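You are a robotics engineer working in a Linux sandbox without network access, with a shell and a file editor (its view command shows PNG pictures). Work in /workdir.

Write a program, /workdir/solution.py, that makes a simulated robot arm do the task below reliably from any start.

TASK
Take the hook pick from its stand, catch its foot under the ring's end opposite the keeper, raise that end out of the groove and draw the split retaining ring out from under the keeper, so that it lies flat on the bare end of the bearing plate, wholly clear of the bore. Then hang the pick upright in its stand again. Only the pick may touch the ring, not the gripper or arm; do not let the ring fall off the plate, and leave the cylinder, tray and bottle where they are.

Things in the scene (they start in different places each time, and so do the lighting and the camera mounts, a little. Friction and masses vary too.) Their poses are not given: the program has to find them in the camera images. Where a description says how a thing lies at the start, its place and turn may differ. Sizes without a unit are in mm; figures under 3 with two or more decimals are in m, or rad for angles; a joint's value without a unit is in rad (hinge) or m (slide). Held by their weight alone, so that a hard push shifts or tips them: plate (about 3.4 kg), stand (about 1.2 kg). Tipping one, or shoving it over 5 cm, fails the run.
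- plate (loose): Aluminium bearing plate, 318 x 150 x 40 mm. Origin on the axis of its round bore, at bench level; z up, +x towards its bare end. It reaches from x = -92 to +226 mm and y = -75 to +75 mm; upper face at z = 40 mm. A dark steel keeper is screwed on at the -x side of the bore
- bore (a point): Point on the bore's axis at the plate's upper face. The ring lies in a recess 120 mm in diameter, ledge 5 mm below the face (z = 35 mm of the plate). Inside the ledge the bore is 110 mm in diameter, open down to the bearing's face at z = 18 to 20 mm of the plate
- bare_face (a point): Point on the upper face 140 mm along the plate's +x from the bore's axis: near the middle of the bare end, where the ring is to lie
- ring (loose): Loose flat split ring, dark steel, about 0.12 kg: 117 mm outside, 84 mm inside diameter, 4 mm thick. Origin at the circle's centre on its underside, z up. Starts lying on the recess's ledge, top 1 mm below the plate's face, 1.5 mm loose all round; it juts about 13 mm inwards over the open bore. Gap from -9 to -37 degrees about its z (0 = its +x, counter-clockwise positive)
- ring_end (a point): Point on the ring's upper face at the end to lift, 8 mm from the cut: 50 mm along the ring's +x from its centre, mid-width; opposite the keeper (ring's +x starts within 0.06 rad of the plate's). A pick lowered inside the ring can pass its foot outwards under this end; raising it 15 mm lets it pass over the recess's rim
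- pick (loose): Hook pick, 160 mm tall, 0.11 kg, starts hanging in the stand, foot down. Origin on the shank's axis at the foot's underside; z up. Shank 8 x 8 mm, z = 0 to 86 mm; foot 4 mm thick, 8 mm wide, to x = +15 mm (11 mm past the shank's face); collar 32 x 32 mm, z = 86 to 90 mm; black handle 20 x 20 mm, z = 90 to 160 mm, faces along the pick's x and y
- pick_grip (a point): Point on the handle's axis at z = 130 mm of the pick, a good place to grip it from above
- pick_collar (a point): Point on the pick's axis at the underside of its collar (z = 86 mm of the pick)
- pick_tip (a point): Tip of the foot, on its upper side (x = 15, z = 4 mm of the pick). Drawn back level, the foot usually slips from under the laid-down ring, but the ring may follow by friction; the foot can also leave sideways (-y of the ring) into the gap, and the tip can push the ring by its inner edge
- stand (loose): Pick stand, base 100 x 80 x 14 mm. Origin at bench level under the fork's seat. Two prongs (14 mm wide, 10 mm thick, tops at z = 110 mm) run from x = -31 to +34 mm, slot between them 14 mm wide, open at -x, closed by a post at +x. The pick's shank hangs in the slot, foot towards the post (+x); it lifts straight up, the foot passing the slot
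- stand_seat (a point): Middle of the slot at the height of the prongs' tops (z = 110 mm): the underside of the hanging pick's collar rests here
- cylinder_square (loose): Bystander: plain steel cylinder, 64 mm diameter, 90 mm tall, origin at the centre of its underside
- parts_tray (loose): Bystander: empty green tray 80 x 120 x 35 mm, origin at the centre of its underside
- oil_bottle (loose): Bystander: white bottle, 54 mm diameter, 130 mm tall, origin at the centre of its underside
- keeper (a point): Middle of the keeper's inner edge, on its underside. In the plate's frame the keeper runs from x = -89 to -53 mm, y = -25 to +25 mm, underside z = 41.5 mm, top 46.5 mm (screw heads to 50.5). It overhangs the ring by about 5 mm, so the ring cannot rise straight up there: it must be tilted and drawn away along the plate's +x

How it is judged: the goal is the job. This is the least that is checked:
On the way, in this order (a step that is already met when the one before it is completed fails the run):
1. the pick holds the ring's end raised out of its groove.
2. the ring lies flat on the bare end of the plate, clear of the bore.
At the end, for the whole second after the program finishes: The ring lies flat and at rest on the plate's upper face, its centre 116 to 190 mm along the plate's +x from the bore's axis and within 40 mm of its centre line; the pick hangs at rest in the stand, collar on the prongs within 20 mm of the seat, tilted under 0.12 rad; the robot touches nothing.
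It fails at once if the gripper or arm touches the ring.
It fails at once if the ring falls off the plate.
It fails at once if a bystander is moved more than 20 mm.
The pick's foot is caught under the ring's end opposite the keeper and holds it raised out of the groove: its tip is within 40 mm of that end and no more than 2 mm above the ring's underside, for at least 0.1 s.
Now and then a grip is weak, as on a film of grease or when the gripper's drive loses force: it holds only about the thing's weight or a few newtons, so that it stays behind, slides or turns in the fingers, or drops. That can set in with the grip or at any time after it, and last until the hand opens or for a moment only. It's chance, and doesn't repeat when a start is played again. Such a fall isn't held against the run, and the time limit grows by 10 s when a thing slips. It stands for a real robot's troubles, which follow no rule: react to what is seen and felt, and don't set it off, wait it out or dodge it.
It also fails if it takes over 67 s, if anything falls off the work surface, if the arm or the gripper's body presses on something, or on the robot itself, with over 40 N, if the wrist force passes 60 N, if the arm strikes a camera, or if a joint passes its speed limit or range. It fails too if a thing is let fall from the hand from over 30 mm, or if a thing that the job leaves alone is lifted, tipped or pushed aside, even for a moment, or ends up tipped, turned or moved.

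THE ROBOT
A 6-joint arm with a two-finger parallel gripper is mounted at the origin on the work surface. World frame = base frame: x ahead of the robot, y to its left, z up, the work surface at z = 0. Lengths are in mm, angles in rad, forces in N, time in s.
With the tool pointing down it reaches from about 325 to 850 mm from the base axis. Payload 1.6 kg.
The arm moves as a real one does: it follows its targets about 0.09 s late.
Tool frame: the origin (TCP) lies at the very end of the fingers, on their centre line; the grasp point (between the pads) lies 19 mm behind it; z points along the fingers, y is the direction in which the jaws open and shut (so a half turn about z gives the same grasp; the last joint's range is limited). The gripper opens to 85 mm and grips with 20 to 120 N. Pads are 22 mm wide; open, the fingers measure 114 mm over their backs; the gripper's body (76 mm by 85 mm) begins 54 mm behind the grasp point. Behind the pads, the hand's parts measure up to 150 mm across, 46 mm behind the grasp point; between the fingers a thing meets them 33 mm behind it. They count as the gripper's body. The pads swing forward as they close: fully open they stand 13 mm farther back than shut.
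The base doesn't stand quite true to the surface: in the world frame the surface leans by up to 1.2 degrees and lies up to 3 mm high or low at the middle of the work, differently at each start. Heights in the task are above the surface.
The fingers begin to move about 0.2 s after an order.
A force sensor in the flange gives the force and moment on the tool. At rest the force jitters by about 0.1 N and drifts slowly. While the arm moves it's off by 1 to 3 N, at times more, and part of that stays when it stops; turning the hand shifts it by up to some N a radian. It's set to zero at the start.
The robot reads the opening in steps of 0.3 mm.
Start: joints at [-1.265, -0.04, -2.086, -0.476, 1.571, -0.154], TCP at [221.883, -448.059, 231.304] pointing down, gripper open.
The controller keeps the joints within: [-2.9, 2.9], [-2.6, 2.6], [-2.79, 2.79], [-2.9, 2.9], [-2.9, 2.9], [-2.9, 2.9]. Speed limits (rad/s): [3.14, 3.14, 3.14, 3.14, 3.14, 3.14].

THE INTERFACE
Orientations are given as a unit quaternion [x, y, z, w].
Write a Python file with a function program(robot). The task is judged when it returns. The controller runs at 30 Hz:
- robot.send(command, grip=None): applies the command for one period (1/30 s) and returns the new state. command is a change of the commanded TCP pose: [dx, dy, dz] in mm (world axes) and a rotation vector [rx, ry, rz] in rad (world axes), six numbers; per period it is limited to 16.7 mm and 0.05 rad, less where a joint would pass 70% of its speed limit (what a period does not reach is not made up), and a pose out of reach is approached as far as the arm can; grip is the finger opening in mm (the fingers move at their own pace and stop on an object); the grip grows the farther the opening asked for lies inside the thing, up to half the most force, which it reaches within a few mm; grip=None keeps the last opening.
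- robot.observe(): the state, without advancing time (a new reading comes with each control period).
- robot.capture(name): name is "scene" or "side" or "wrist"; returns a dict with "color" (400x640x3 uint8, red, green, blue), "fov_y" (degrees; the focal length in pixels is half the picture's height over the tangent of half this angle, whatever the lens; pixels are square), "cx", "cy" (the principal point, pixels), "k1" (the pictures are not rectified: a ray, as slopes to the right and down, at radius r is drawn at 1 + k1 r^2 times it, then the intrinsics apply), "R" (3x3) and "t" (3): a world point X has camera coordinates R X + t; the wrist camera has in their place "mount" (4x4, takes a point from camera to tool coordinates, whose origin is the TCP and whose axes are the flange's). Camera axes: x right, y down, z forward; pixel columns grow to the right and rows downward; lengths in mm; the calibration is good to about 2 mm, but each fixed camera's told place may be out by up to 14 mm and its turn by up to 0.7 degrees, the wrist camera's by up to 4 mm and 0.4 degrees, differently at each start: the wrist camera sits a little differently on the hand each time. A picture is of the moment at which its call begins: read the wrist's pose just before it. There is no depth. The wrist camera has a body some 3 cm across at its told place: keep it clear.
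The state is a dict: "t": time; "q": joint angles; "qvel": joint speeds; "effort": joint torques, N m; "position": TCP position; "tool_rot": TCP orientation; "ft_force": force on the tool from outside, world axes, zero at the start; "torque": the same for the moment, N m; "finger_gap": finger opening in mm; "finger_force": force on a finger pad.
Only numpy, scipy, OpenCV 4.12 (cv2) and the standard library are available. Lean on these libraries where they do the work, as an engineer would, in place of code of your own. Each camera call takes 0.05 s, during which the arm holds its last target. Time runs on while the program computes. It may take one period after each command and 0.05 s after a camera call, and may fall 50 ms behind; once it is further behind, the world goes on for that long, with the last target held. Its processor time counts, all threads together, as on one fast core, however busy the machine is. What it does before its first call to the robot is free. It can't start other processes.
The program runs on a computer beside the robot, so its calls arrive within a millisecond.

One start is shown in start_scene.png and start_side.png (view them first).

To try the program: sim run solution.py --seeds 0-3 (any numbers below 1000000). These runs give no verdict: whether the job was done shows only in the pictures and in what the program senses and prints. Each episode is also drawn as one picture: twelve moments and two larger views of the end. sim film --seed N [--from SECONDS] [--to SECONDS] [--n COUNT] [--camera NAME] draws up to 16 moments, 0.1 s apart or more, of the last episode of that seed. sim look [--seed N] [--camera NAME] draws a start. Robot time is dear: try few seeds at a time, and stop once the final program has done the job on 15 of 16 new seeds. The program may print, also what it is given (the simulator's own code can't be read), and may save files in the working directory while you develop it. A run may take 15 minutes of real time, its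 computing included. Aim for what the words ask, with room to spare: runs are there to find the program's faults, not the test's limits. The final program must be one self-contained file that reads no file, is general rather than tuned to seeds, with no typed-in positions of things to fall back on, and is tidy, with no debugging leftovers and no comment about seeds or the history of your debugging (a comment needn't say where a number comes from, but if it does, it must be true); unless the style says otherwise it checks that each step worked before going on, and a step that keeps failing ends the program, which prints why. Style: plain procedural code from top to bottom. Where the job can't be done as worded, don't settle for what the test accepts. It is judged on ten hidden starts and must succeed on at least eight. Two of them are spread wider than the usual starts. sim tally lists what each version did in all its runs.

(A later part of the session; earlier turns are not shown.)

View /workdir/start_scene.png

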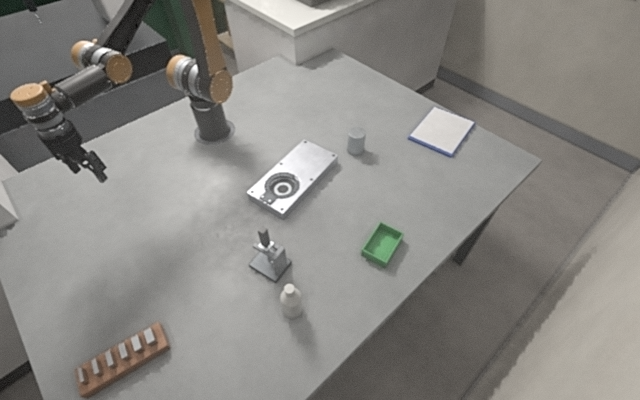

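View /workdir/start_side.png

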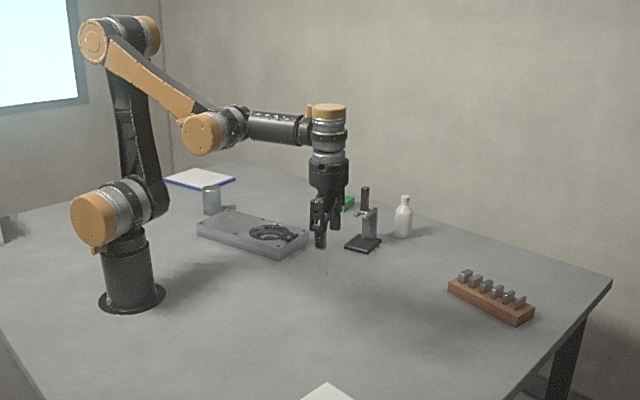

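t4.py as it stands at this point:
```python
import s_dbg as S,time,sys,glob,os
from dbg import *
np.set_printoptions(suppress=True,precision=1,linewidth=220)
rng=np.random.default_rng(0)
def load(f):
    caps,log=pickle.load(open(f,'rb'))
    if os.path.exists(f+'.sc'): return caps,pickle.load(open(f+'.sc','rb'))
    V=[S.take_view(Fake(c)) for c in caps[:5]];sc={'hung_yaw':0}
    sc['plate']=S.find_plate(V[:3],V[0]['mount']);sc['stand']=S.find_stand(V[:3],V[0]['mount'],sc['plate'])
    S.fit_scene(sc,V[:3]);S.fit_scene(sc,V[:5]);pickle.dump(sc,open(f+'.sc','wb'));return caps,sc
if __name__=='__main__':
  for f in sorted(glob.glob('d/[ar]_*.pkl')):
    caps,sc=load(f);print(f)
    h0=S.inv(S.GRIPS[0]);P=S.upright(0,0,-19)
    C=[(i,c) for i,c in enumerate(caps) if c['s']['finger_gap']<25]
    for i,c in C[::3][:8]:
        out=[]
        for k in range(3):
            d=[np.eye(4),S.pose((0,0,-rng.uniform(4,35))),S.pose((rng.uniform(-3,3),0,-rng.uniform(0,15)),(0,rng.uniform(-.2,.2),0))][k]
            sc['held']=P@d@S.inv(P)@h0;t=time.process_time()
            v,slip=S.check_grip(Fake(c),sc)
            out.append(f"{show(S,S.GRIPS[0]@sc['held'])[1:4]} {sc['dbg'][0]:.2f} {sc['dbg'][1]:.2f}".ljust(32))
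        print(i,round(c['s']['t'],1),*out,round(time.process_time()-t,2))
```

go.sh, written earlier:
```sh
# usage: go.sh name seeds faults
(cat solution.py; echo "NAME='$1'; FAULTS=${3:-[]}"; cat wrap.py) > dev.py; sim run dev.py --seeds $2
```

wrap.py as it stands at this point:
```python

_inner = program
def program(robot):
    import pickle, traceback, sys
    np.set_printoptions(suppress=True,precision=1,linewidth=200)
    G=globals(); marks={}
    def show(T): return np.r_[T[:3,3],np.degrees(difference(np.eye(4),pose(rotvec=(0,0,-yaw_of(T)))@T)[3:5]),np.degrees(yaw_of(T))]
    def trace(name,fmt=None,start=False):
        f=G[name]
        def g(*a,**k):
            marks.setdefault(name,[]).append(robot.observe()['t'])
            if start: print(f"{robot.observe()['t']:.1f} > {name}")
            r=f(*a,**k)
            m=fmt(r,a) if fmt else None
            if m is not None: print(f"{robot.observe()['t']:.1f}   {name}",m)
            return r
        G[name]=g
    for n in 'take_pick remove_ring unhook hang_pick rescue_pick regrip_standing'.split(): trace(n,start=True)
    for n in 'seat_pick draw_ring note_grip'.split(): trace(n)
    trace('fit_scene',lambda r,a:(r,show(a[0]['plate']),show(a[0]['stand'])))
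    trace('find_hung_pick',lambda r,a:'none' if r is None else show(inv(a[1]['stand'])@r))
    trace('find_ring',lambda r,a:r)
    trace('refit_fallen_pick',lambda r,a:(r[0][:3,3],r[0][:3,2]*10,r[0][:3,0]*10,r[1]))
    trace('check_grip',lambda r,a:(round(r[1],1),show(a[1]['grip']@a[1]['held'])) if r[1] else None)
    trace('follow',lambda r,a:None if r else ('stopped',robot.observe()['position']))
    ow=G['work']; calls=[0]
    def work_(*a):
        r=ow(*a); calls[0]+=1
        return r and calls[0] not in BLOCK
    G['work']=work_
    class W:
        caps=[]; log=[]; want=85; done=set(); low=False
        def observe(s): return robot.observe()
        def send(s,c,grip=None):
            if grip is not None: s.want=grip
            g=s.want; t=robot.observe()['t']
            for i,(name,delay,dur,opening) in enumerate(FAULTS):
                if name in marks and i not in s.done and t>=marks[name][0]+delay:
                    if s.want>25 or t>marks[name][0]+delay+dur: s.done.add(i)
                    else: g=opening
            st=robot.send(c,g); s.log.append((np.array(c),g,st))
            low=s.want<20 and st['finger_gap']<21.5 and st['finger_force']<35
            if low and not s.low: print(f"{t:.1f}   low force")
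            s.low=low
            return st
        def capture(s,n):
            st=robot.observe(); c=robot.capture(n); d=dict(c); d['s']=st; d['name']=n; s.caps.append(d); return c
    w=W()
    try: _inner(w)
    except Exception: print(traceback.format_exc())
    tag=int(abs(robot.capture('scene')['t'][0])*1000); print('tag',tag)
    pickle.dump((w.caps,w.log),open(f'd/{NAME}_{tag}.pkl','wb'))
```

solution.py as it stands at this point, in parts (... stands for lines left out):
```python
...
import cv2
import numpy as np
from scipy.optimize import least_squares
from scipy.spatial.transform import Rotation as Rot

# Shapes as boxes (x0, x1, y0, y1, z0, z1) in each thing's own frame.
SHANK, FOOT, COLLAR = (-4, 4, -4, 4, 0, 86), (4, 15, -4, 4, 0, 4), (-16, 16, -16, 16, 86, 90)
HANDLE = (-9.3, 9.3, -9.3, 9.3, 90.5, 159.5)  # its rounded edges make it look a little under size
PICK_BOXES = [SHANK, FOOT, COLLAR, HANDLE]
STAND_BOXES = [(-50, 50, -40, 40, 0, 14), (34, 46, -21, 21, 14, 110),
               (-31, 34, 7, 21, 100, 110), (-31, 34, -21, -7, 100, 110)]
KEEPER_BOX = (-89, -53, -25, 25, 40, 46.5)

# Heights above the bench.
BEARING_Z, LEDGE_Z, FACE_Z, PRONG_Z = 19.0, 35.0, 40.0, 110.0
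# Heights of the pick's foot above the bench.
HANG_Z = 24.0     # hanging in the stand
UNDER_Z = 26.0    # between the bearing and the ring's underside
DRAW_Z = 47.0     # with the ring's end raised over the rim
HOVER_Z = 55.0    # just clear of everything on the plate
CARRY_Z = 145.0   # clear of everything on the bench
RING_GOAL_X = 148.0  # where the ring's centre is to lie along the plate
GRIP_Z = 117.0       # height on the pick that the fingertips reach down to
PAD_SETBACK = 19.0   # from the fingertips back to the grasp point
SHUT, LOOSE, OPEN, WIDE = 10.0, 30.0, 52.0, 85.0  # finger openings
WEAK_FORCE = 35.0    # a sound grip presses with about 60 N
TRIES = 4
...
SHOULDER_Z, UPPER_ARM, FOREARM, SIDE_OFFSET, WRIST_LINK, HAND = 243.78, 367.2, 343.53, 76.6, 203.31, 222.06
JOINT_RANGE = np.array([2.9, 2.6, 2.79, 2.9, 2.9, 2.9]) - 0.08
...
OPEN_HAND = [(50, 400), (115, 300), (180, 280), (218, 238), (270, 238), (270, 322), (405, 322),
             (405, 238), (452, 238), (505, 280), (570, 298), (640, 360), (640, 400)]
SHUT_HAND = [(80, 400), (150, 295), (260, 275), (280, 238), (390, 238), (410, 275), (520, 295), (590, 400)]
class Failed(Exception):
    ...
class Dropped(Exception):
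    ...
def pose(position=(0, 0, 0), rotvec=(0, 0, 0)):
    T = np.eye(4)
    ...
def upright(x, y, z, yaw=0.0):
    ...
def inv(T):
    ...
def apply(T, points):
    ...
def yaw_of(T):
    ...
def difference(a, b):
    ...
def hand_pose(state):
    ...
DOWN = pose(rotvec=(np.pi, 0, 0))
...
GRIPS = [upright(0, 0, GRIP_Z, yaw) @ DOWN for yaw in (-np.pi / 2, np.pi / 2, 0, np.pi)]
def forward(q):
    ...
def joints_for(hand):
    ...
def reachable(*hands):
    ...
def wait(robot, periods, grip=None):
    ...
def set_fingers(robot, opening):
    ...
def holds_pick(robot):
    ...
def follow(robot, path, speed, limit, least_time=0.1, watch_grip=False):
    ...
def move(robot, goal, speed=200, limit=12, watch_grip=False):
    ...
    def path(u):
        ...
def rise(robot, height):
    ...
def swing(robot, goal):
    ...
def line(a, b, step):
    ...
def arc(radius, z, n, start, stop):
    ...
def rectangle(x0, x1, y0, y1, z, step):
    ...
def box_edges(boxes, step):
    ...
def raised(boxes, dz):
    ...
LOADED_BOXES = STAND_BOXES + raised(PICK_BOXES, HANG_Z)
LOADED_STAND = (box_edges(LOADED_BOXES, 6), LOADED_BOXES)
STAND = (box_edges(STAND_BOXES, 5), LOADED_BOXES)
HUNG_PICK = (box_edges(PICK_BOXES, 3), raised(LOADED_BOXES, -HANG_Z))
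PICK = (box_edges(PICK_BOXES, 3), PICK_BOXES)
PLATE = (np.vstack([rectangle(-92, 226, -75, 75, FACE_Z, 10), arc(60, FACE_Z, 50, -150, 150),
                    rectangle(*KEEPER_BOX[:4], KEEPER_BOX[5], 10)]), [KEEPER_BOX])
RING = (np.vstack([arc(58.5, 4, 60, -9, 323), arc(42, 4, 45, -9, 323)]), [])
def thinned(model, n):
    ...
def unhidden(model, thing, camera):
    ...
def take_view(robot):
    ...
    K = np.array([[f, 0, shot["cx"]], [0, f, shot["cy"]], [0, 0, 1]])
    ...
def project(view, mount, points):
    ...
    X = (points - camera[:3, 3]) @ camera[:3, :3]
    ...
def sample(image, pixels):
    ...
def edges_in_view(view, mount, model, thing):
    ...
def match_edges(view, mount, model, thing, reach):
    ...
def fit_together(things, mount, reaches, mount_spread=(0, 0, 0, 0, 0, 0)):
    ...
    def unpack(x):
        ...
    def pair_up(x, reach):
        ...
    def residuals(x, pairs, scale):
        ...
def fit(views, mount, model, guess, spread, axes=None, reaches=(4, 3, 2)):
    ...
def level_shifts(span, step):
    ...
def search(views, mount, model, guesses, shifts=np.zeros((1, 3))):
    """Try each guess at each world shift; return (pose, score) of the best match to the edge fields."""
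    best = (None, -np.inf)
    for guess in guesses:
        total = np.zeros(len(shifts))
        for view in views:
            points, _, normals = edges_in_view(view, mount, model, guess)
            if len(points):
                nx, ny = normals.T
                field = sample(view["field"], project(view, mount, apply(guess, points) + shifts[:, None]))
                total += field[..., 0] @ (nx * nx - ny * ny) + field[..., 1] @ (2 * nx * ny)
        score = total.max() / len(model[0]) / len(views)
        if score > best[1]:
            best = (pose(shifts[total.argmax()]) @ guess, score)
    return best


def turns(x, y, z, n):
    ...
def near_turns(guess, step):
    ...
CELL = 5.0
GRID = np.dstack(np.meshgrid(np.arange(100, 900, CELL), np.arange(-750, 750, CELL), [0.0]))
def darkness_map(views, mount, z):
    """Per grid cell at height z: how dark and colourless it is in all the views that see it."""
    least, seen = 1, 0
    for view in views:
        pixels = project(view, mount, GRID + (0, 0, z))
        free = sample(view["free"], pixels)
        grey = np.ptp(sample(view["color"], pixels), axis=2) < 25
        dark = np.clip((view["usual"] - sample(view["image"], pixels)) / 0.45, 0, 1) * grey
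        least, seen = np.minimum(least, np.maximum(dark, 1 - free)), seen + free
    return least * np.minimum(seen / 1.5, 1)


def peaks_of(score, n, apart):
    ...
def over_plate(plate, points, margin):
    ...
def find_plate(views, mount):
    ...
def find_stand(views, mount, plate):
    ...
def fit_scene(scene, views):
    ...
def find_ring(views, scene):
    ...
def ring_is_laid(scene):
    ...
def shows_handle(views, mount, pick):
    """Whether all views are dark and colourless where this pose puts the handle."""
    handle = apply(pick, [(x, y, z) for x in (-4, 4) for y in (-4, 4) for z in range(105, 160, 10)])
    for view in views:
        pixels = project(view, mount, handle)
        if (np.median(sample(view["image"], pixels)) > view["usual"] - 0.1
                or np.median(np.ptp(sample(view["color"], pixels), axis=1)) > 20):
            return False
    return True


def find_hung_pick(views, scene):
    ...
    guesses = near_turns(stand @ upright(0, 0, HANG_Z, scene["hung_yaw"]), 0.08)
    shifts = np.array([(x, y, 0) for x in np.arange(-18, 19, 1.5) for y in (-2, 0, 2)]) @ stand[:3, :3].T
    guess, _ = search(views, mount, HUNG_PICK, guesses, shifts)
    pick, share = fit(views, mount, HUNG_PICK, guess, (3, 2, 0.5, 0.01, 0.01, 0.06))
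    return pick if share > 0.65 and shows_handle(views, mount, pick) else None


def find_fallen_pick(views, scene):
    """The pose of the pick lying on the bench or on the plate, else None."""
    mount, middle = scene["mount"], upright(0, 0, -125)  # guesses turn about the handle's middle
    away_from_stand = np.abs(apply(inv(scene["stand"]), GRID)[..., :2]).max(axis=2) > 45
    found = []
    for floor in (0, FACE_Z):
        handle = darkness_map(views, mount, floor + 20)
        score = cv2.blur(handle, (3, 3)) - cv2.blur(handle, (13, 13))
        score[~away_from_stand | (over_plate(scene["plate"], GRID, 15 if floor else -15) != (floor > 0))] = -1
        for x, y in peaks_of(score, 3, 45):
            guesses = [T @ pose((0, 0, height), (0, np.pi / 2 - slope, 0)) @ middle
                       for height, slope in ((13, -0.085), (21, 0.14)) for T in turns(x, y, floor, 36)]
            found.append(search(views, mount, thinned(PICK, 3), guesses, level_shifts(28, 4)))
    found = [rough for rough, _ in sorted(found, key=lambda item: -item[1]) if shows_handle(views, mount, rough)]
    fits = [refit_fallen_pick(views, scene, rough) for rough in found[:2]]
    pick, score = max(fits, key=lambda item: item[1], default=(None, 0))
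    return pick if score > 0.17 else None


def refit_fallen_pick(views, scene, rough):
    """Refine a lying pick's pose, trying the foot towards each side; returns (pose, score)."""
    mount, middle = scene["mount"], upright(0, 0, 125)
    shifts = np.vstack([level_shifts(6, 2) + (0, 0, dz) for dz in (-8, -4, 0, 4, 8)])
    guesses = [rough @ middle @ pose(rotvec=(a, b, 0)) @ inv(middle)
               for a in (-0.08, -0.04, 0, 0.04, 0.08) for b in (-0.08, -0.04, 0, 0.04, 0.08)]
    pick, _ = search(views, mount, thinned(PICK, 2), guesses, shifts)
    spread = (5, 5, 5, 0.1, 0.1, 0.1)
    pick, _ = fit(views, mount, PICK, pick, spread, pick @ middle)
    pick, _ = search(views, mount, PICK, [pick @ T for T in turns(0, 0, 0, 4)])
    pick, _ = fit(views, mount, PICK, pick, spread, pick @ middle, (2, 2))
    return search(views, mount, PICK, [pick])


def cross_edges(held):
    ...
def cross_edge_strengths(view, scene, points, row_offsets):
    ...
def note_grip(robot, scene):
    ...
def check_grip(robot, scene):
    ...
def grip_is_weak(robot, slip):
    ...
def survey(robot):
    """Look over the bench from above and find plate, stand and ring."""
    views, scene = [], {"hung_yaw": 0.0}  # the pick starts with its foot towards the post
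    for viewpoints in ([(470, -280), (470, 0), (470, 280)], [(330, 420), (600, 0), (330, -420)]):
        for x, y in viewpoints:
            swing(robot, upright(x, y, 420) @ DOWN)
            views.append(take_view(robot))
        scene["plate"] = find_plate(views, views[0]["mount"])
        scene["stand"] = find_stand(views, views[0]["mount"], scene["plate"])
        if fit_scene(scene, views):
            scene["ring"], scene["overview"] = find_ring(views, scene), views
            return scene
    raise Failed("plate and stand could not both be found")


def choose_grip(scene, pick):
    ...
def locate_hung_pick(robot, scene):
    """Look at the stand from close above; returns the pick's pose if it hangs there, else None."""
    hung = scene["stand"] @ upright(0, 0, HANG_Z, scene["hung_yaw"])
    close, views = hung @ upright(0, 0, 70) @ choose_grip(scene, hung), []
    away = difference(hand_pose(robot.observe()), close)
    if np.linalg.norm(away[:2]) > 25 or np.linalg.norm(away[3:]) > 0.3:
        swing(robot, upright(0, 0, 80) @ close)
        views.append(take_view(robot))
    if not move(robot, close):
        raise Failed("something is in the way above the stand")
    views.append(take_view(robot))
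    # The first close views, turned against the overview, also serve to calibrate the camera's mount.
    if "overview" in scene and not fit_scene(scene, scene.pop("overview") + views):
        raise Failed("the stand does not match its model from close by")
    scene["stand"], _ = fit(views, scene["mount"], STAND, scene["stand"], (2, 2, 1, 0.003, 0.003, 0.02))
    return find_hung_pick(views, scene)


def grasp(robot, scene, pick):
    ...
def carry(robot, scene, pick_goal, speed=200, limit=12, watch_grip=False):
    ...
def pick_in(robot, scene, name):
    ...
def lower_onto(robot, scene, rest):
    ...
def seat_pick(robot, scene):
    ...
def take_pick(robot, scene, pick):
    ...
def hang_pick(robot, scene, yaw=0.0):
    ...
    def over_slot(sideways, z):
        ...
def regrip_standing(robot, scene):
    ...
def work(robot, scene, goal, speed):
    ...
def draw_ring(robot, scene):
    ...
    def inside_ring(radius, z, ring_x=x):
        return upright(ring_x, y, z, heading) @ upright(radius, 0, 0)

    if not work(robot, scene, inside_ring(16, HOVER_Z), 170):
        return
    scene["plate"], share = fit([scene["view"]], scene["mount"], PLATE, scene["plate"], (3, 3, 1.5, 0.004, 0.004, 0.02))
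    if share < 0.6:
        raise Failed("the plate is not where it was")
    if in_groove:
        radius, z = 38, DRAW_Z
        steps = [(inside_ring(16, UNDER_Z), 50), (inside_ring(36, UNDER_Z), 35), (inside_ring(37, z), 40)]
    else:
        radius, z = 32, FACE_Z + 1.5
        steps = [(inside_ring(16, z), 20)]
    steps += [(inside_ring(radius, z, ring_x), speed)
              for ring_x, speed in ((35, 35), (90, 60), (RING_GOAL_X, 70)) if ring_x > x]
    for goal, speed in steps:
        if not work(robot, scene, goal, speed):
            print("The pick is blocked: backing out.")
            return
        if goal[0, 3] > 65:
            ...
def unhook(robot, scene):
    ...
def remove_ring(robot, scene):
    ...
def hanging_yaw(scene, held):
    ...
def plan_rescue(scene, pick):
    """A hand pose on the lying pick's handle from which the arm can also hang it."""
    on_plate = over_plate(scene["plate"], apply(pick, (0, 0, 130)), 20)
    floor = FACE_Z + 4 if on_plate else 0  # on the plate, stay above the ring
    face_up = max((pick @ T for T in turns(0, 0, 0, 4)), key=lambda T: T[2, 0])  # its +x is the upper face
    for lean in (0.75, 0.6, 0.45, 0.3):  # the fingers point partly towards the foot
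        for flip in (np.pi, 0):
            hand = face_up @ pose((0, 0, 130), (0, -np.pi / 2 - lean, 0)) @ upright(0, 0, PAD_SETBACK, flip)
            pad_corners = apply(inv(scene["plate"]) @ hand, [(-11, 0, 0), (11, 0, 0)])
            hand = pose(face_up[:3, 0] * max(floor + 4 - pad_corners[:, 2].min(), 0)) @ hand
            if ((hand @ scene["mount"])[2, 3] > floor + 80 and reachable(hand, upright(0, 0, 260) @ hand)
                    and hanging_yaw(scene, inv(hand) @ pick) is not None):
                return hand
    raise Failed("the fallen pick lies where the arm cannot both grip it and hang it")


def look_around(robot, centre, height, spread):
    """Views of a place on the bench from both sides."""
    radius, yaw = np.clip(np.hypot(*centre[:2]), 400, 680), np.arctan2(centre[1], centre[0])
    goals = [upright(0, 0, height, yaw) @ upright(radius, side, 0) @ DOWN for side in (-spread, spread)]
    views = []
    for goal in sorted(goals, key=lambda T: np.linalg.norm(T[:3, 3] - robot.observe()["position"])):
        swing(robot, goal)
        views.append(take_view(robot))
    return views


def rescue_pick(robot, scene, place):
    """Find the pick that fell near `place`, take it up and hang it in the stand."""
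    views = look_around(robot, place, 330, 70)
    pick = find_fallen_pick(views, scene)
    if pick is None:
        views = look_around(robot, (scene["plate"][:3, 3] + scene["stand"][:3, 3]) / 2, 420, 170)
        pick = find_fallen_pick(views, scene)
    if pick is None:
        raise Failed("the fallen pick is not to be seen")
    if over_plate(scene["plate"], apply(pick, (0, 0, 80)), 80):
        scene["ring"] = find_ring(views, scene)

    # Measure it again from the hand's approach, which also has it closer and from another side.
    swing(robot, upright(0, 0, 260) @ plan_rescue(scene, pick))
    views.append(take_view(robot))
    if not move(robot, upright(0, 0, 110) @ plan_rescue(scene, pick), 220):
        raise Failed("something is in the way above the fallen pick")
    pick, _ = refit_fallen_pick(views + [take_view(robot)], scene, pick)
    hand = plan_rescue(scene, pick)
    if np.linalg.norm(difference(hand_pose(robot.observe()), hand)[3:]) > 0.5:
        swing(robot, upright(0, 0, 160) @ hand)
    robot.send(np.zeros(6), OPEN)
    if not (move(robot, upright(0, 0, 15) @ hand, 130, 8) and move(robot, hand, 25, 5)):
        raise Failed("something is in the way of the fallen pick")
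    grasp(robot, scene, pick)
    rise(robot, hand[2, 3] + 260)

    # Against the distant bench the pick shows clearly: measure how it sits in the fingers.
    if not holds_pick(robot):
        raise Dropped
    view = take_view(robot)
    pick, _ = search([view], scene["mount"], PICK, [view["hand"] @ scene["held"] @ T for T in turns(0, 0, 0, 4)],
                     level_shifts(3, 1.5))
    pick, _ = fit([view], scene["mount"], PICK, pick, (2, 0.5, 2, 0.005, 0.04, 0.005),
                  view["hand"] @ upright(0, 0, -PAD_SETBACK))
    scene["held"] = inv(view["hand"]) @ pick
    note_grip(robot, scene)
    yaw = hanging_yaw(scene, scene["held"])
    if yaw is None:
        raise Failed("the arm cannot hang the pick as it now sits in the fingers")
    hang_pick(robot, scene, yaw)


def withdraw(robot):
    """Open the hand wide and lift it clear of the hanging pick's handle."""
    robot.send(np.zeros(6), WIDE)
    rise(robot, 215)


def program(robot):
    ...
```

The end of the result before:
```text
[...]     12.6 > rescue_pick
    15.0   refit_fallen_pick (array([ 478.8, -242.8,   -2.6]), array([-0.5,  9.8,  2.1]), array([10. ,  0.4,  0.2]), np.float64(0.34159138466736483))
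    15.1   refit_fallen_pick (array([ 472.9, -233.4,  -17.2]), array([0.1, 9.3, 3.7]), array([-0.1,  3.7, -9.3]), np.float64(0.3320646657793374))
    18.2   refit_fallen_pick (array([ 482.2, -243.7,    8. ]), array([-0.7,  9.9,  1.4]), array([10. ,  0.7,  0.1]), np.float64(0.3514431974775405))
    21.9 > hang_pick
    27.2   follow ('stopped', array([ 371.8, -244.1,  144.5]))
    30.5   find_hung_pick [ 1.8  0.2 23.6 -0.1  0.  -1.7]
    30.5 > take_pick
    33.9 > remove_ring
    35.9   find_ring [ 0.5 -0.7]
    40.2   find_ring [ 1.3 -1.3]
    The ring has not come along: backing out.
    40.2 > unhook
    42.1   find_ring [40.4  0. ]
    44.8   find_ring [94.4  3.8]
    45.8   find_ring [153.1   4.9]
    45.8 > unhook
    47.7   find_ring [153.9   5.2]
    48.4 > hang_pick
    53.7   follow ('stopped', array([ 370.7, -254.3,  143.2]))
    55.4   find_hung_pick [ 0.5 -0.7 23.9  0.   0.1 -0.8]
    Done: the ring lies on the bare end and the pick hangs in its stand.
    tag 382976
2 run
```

```bash
cd /workdir; sim film --seed 11 --from 13 --to 27 --n 12 --camera wrist; cat > t7.py <<'E'
from t4 import *
import solution as S
caps,sc=load('d/e_382976.pkl')
C=[c for c in caps if 40<c['s']['t']<40.2]+[c for c in caps if 41.9<c['s']['t']<42.1]
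cv2.imwrite('m.png',np.hstack([c['color'][:,:,::-1] for c in C]))
E
python3 t7.py
```

View /workdir/m.png

```text
picture: /workdir/pics/part_1_11.png
```

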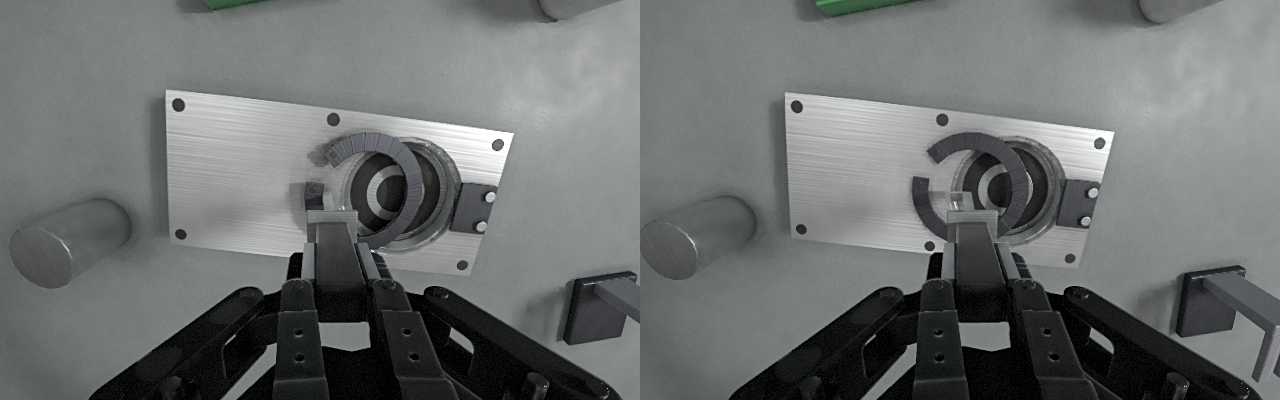

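View /workdir/pics/part_1_11.png

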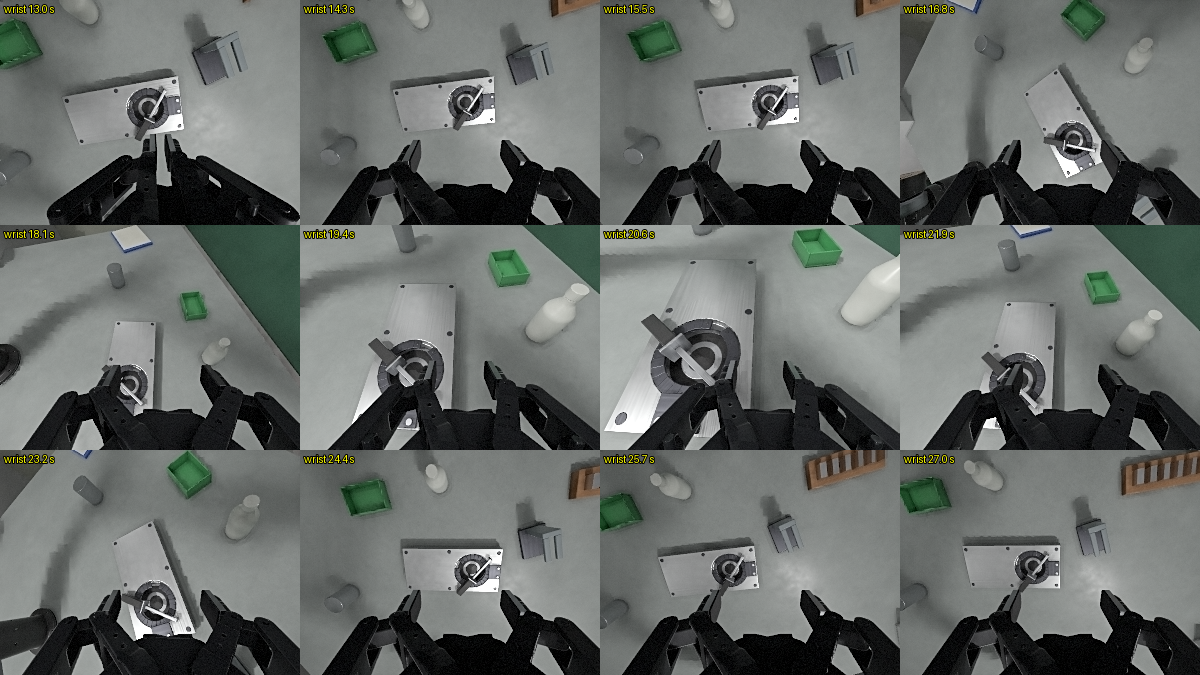

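```bash
cd /workdir; python3 - <<'E'
s=open('solution.py').read()
s=s.replace("if goal[0, 3] > 65:","if goal[0, 3] > 100:  # by now the ring should show well on the plate's face")
a=s.index('def find_fallen_pick');b=s.index('def refit_fallen_pick')
s=s[:a]+'''def without_known_edges(view, scene):
    """The view with the edges of plate, ring and stand taken out of its edge field."""
    plate, (x, y) = scene["plate"], scene["ring"]
    known = np.zeros_like(view["free"])
    for model, thing in ((PLATE, plate), (PLATE, plate @ upright(0, 0, -FACE_Z)), (STAND, scene["stand"]),
                         (RING, plate @ upright(x, y, LEDGE_Z if x < 7 else FACE_Z))):
        edges = unhidden(model, thing, view["hand"] @ scene["mount"])
        ends = [project(view, scene["mount"], apply(thing, edges[:, :3] + k * edges[:, 3:])) for k in (-5, 5)]
        cv2.polylines(known, np.stack(ends, axis=1).round().astype(np.int32), False, 1.0, 4)
    return {**view, "field": view["field"] * (1 - known)[..., None]}


def find_fallen_pick(views, scene):
    """The pose of the pick lying on the bench or on the plate, else None."""
    mount, middle = scene["mount"], upright(0, 0, -125)  # guesses turn about the handle's middle
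    views, found = [without_known_edges(view, scene) for view in views], []
    for floor in (0, FACE_Z):
        # The handle shows as a small dark patch that was not there in the overview.
        before = cv2.dilate(darkness_map(scene["overview"], mount, floor + 15), np.ones((3, 3)))
        new = np.maximum(darkness_map(views, mount, floor + 15) - before, 0)
        score = cv2.blur(new, (3, 3)) - cv2.blur(new, (13, 13))
        score[over_plate(scene["plate"], GRID, 30 if floor else -10) != (floor > 0)] = -1
        for x, y in peaks_of(score, 3, 45):
            guesses = [T @ pose((0, 0, height), (0, np.pi / 2 - slope, 0)) @ middle
                       for height, slope in ((13, -0.085), (21, 0.14)) for T in turns(x, y, floor, 48)]
            found.append(search(views, mount, thinned(PICK, 3), guesses, level_shifts(28, 4)))
    found = [rough for rough, _ in sorted(found, key=lambda item: -item[1]) if shows_handle(views, mount, rough)]
    fits = [refit_fallen_pick(views, scene, rough) for rough in found[:2]]
    pick, score = max(fits, key=lambda item: item[1], default=(None, 0))
    return pick if score > 0.15 else None


'''+s[b:]
s=s.replace('''    if "overview" in scene and not fit_scene(scene, scene.pop("overview") + views):
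        raise Failed("the stand does not match its model from close by")
''','''    if not scene["calibrated"] and not fit_scene(scene, scene["overview"] + views):
        raise Failed("the stand does not match its model from close by")
    scene["calibrated"] = True
''').replace('''    views, scene = [], {"hung_yaw": 0.0}  # the pick starts with its foot towards the post''','''    views = []
    scene = {"overview": views, "calibrated": False, "hung_yaw": 0.0}  # the foot starts towards the post''').replace('''scene["ring"], scene["overview"] = find_ring(views, scene), views''','''scene["ring"] = find_ring(views, scene)''')
a=s.index('    # Measure it again from the hand');b=s.index('    if np.linalg.norm(difference(hand_pose(robot.observe()), hand)[3:])')
s=s[:a]+'''    # Measure it again on the hand's approach, from closer and from another side.
    hand = plan_rescue(scene, pick)
    swing(robot, upright(0, 0, 150) @ hand @ upright(0, 0, -100))
    if not move(robot, upright(0, 0, 50) @ hand @ upright(0, 0, -70), 200):
        raise Failed("something is in the way above the fallen pick")
    views = [without_known_edges(view, scene) for view in views + [take_view(robot)]]
    pick, score = refit_fallen_pick(views, scene, pick)
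    if score < 0.13 or not shows_handle(views, scene["mount"], pick):
        raise Failed("from close by, what was taken for the fallen pick does not look like it")
    hand = plan_rescue(scene, pick)
'''+s[b:]
s=s.replace('''and reachable(hand, upright(0, 0, 260) @ hand)
                    and hanging''','''and reachable(hand, upright(0, 0, 260) @ hand,
                                                                     upright(0, 0, 150) @ hand @ upright(0, 0, -100))
                    and hanging''')
open('solution.py','w').write(s)
w=open('wrap.py').read()
w=w.replace("            st=robot.send(c,g);","            if t>64: raise RuntimeError('time')\n            st=robot.send(c,g);")
open('wrap.py','w').write(w)
E
cat > t8.py <<'E'
from t4 import *
import solution as S
ims=[]
for f,t0,t1,ring in eval(sys.argv[1]):
    caps,sc=load(f);sc['overview']=[S.take_view(Fake(c)) for c in caps[:3]];sc['ring']=np.array([ring,0])
    V=[S.take_view(Fake(c)) for c in caps if t0<c['s']['t']<t1 and c['s']['finger_gap']>70]
    orf=S.refit_fallen_pick
    def rf(*a): r=orf(*a);print('  ',r[0][:3,3],r[0][:3,2]*10,r[0][:3,0]*10,r[1]);return r
    S.refit_fallen_pick=rf;t=time.process_time();print(f,len(V));p=S.find_fallen_pick(V,sc);S.refit_fallen_pick=orf;print(time.process_time()-t)
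    v=S.without_known_edges(V[-1],sc)
    ims.append(np.hstack([draw(S,v,sc['mount'],[(S.thinned(S.PICK,2),p)] if p is not None else [],1),cv2.cvtColor((np.linalg.norm(v['field'],axis=2)*255).astype(np.uint8),cv2.COLOR_GRAY2BGR)]))
cv2.imwrite('m.png',np.vstack(ims))
E
OMP_NUM_THREADS=1 python3 t8.py "[('d/c_412762.pkl',13,15.6,0),('d/d_422046.pkl',32.3,35,150),('d/e_382976.pkl',12.6,15,0)]"; bash go.sh f 11 "[('remove_ring',0.55,0.25,26)]" | grep -v -e fit_scene -e drawn
```

View /workdir/m.png

```text
d/c_412762.pkl 2
   [529.1  24.8  46.7] [-3.  -9.5  1.1] [-1.3 -0.7 -9.9] 0.257773876862863
   [528.9  25.1  47.3] [-3.  -9.5  1. ] [-0.9 -0.8 -9.9] 0.2573826148725638
2.8240150070000003
d/d_422046.pkl 2
   [ 477.  -132.9    0.8] [-2.5 -9.5  2. ] [-0.6 -1.9 -9.8] 0.34537303983101914
   [684.  -22.3  49.3] [-5.  -8.7 -0.7] [  0.1   0.7 -10. ] 0.0638898189340112
3.2054419739999993
d/e_382976.pkl 2
   [ 478.7 -242.6   -2.8] [-0.5  9.8  2.2] [10.   0.4  0.2] 0.34134177385942455
   [ 477.2 -237.2   -4.7] [-0.1  9.5  3.1] [-0.4  3.  -9.5] 0.35092674785524297
3.776434589999999
seed 11: ran (22.91 s, 1.68 s of it while the program computed)
  peaks (forces smoothed over 0.04 s; joint_speed as a share of its limit): {'wrist_N': 27.89, 'joint_speed': 0.49}
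  printed:
    4.5   find_ring [-0.   0.6]
    8.2   find_hung_pick [ 0.1  0.8 23.7 -0.1 -0.1  0.2]
    8.2 > take_pick
    11.6 > remove_ring
    12.7   low force
    The pick has slipped out of the fingers.
    12.9 > rescue_pick
    15.5   refit_fallen_pick (array([ 557. , -191.2,   14.9]), array([2.4, 9.3, 2.8]), array([ 0.4,  2.7, -9.6]), np.float64(0.17506859759738128))
    15.6   refit_fallen_pick (array([ 570.4, -149.4,    5.8]), array([-3.5, -9.1,  2.3]), array([-0.8, -2.2, -9.7]), np.float64(0.20422004862955845))
    15.6   find_ring [-0.7  0. ]
    18.8   refit_fallen_pick (array([ 560.6, -174. ,  -50.4]), array([-2.7, -7.2,  6.3]), array([-2. , -6. , -7.7]), np.float64(0.15501251088023002))
    21.0   low force
    The pick has slipped out of the fingers.
    21.6   follow ('stopped', array([ 532.5, -247.9,   39.2]))
    Stopped: the hand is caught on something as it rises.
    tag 364009
1 run
```

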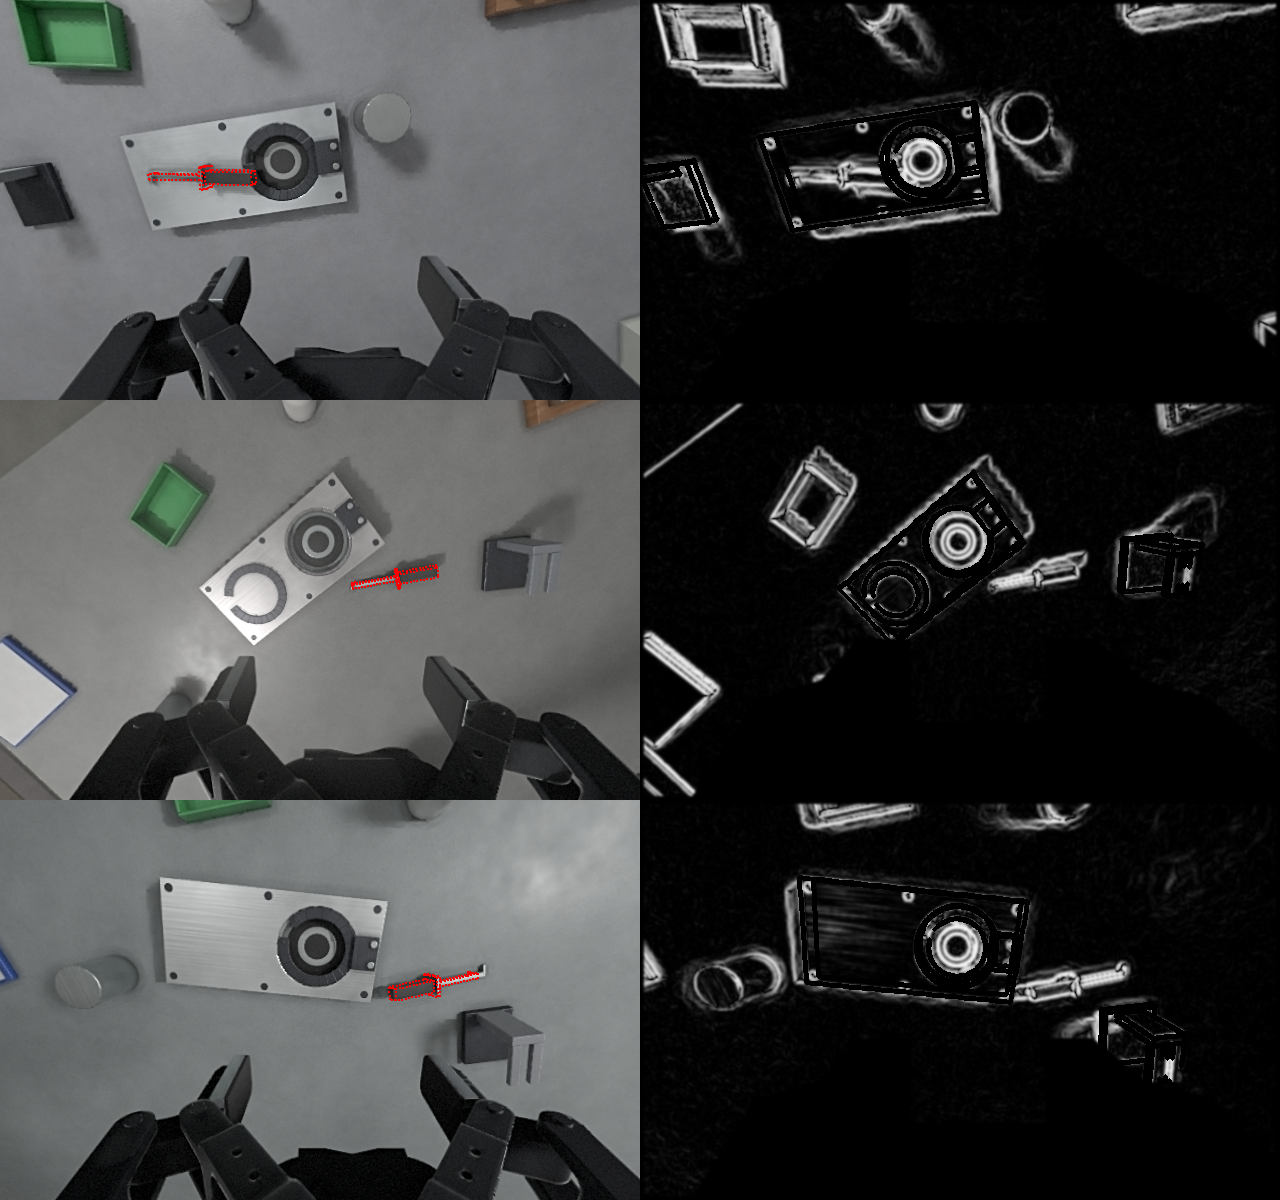

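```bash
cd /workdir; OMP_NUM_THREADS=1 python3 t8.py "[('d/f_364009.pkl',13,15.6,0),('d/f_364009.pkl',13,19,0)]"
```

View /workdir/m.png

```text
d/f_364009.pkl 2
   [ 557.  -191.2   14.9] [2.4 9.3 2.8] [ 0.4  2.7 -9.6] 0.17506859759738128
   [ 570.4 -149.4    5.8] [-3.5 -9.1  2.3] [-0.8 -2.2 -9.7] 0.20422004862955845
3.524707407
d/f_364009.pkl 3
   [ 514.5 -207.8   42.9] [-9.8  2.2  0.3] [2.2 9.8 0.1] 0.2563687033871698
   [ 575.6 -125.8   46.5] [-3.6 -9.2  1.5] [-0.7 -1.4 -9.9] 0.1494040343250538
4.599254363000001
```

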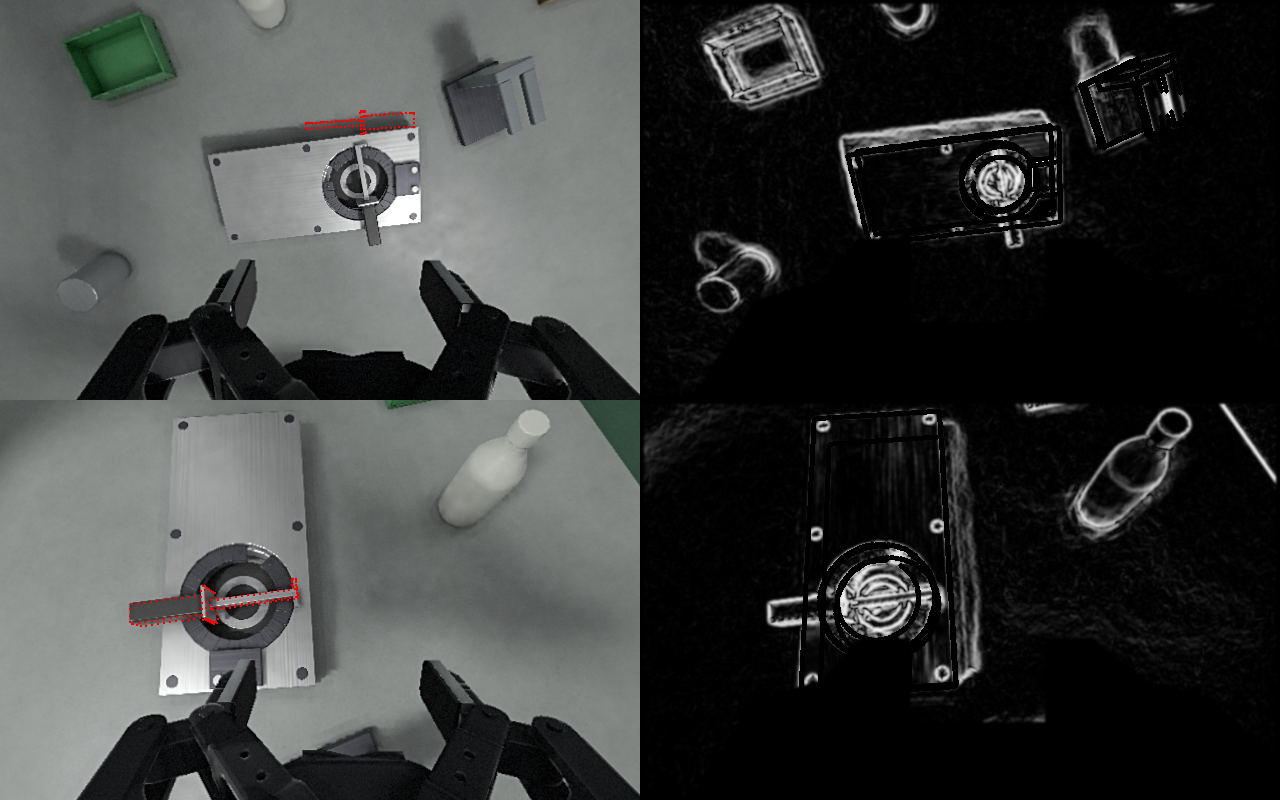

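```bash
cd /workdir; python3 - <<'E'
s=open('solution.py').read()
a=s.index('def without_known_edges');b=s.index('def refit_fallen_pick')
s=s[:a]+'''def without_known_edges(view, scene):
    """The view with the edges of plate, ring and stand taken out of its edge field."""
    plate, (x, y) = scene["plate"], scene["ring"]
    known = np.zeros_like(view["field"])
    for model, thing in ((PLATE, plate), (STAND, scene["stand"]),
                         (RING, plate @ upright(x, y, LEDGE_Z if x < 7 else FACE_Z))):
        _, pixels, normals = edges_in_view(view, scene["mount"], model, thing)
        for pixel, (nx, ny) in zip(pixels, normals):
            a, b = ((pixel + k * np.array([ny, -nx])).round().astype(int).tolist() for k in (-3, 3))
            cv2.line(known, a, b, (nx * nx - ny * ny, 2 * nx * ny), 4)
    alike = np.maximum((view["field"] * known).sum(axis=2, keepdims=True), 0)
    return {**view, "field": view["field"] - alike * known}


def could_be_fallen_pick(views, scene, pick):
    """Whether the pose is above the bench and puts the handle on a dark place that was brighter before."""
    mount, handle = scene["mount"], apply(pick, HANDLE_CORE)

    def brightness(some_views):
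        pixels = [project(view, mount, handle) for view in some_views]
        values = [sample(view["image"], p) - view["usual"] for view, p in zip(some_views, pixels)]
        seen = [sample(view["free"], p) + 1e-3 for view, p in zip(some_views, pixels)]
        return np.average(values, axis=0, weights=seen)

    darkened = brightness(scene["overview"]) - brightness(views) > 0.2
    lowest = apply(inv(scene["plate"]) @ pick, [(0, 0, 0), (0, 0, 160)])[:, 2].min()
    return lowest > -12 and darkened.mean() > 0.3 and shows_handle(views, mount, pick)


def find_fallen_pick(views, scene):
    """The pose of the pick lying on the bench or on the plate, else None."""
    mount, middle = scene["mount"], upright(0, 0, -125)  # guesses turn about the handle's middle
    views, found = [without_known_edges(view, scene) for view in views], []
    for floor, lies in ((0, [(16, 0), (21, 0.14)]), (FACE_Z, [(10, 0.04), (21, 0.14)])):
        # The handle shows as a small dark patch that was not there in the overview.
        before = cv2.dilate(darkness_map(scene["overview"], mount, floor + 15), np.ones((3, 3)))
        new = np.maximum(darkness_map(views, mount, floor + 15) - before, 0)
        score = cv2.blur(new, (3, 3)) - cv2.blur(new, (13, 13))
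        score[over_plate(scene["plate"], GRID, 50 if floor else -10) != (floor > 0)] = -1
        for x, y in peaks_of(score, 3, 45):
            guesses = [T @ pose((0, 0, height), (0, np.pi / 2 - slope, 0)) @ middle
                       for height, slope in lies for T in turns(x, y, floor, 48)]
            found.append(search(views, mount, thinned(PICK, 3), guesses, level_shifts(28, 4)))
    found = [T for T, _ in sorted(found, key=lambda item: -item[1]) if could_be_fallen_pick(views, scene, T)]
    fits = [refit_fallen_pick(views, scene, rough) for rough in found[:2]]
    pick, score = max(fits, key=lambda item: item[1], default=(None, 0))
    return pick if score > 0.15 else None


'''+s[b:]
s=s.replace('''    handle = apply(pick, [(x, y, z) for x in (-4, 4) for y in (-4, 4) for z in range(105, 160, 10)])
    for view in views:
        pixels = project(view, mount, handle)''','''    for view in views:
        pixels = project(view, mount, apply(pick, HANDLE_CORE))''')
s=s.replace('''PICK_BOXES = [SHANK, FOOT, COLLAR, HANDLE]
''','''HANDLE_CORE = [(x, y, z) for x in (-4, 4) for y in (-4, 4) for z in range(105, 160, 10)]  # points within it
PICK_BOXES = [SHANK, FOOT, COLLAR, HANDLE]
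''')
s=s.replace('''not shows_handle(views, scene["mount"], pick):
        raise Failed("from close''','''not could_be_fallen_pick(views, scene, pick):
        raise Failed("from close''')
s=s.replace('''    """Open the hand wide and lift it clear of the hanging pick's handle."""
    robot.send(np.zeros(6), WIDE)
    rise(robot, 215)
''','''    """Lift the empty hand clear of the hanging pick's handle, then open it wide."""
    rise(robot, 215)
    set_fingers(robot, WIDE)
''')
s=s.replace("np.clip(np.hypot(*centre[:2]), 400, 680)","np.clip(np.hypot(*centre[:2]) - 50, 380, 680)").replace("look_around(robot, place, 330, 70)","look_around(robot, place, 290, 80)")
open('solution.py','w').write(s)
E
OMP_NUM_THREADS=1 python3 t8.py "[('d/c_412762.pkl',13,15.6,0),('d/d_422046.pkl',32.3,35,150),('d/e_382976.pkl',12.6,15,0),('d/f_364009.pkl',13,15.6,0),('d/d_422046.pkl',29.1,32,150)]"
```

View /workdir/m.png

```text
d/c_412762.pkl 2
   [528.1  23.9  41.3] [-3.  -9.4  1.6] [-1.6 -1.1 -9.8] 0.2888325155867521
   [537.   25.3  56. ] [-3.8 -9.3 -0.2] [-9.2  3.7  1.5] 0.2804889201222329
2.631754689
d/d_422046.pkl 2
   [ 477.  -132.9    0.8] [-2.5 -9.5  2. ] [-0.6 -1.9 -9.8] 0.34537303983101914
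2.9244060590000003
d/e_382976.pkl 2
   [ 478.7 -242.6   -2.8] [-0.5  9.8  2.2] [10.   0.4  0.2] 0.34134177385942455
   [ 477.2 -237.2   -4.7] [-0.1  9.5  3.1] [-0.4  3.  -9.5] 0.35092674785524297
3.0136720079999995
d/f_364009.pkl 2
   [ 514.2 -208.2   41.1] [-9.8  2.2  0.4] [-2.2 -9.8 -0. ] 0.2918503719357788
   [ 549.9 -206.4   11.7] [2.5 9.2 2.9] [ 0.7  2.8 -9.6] 0.2111266020327495
2.7657879990000005
d/d_422046.pkl 2
   [ 530.1 -219.4   -0.9] [9.7 2.1 1.2] [-2.2  9.8  0.4] 0.13036781088318036
2.3809781969999992
```

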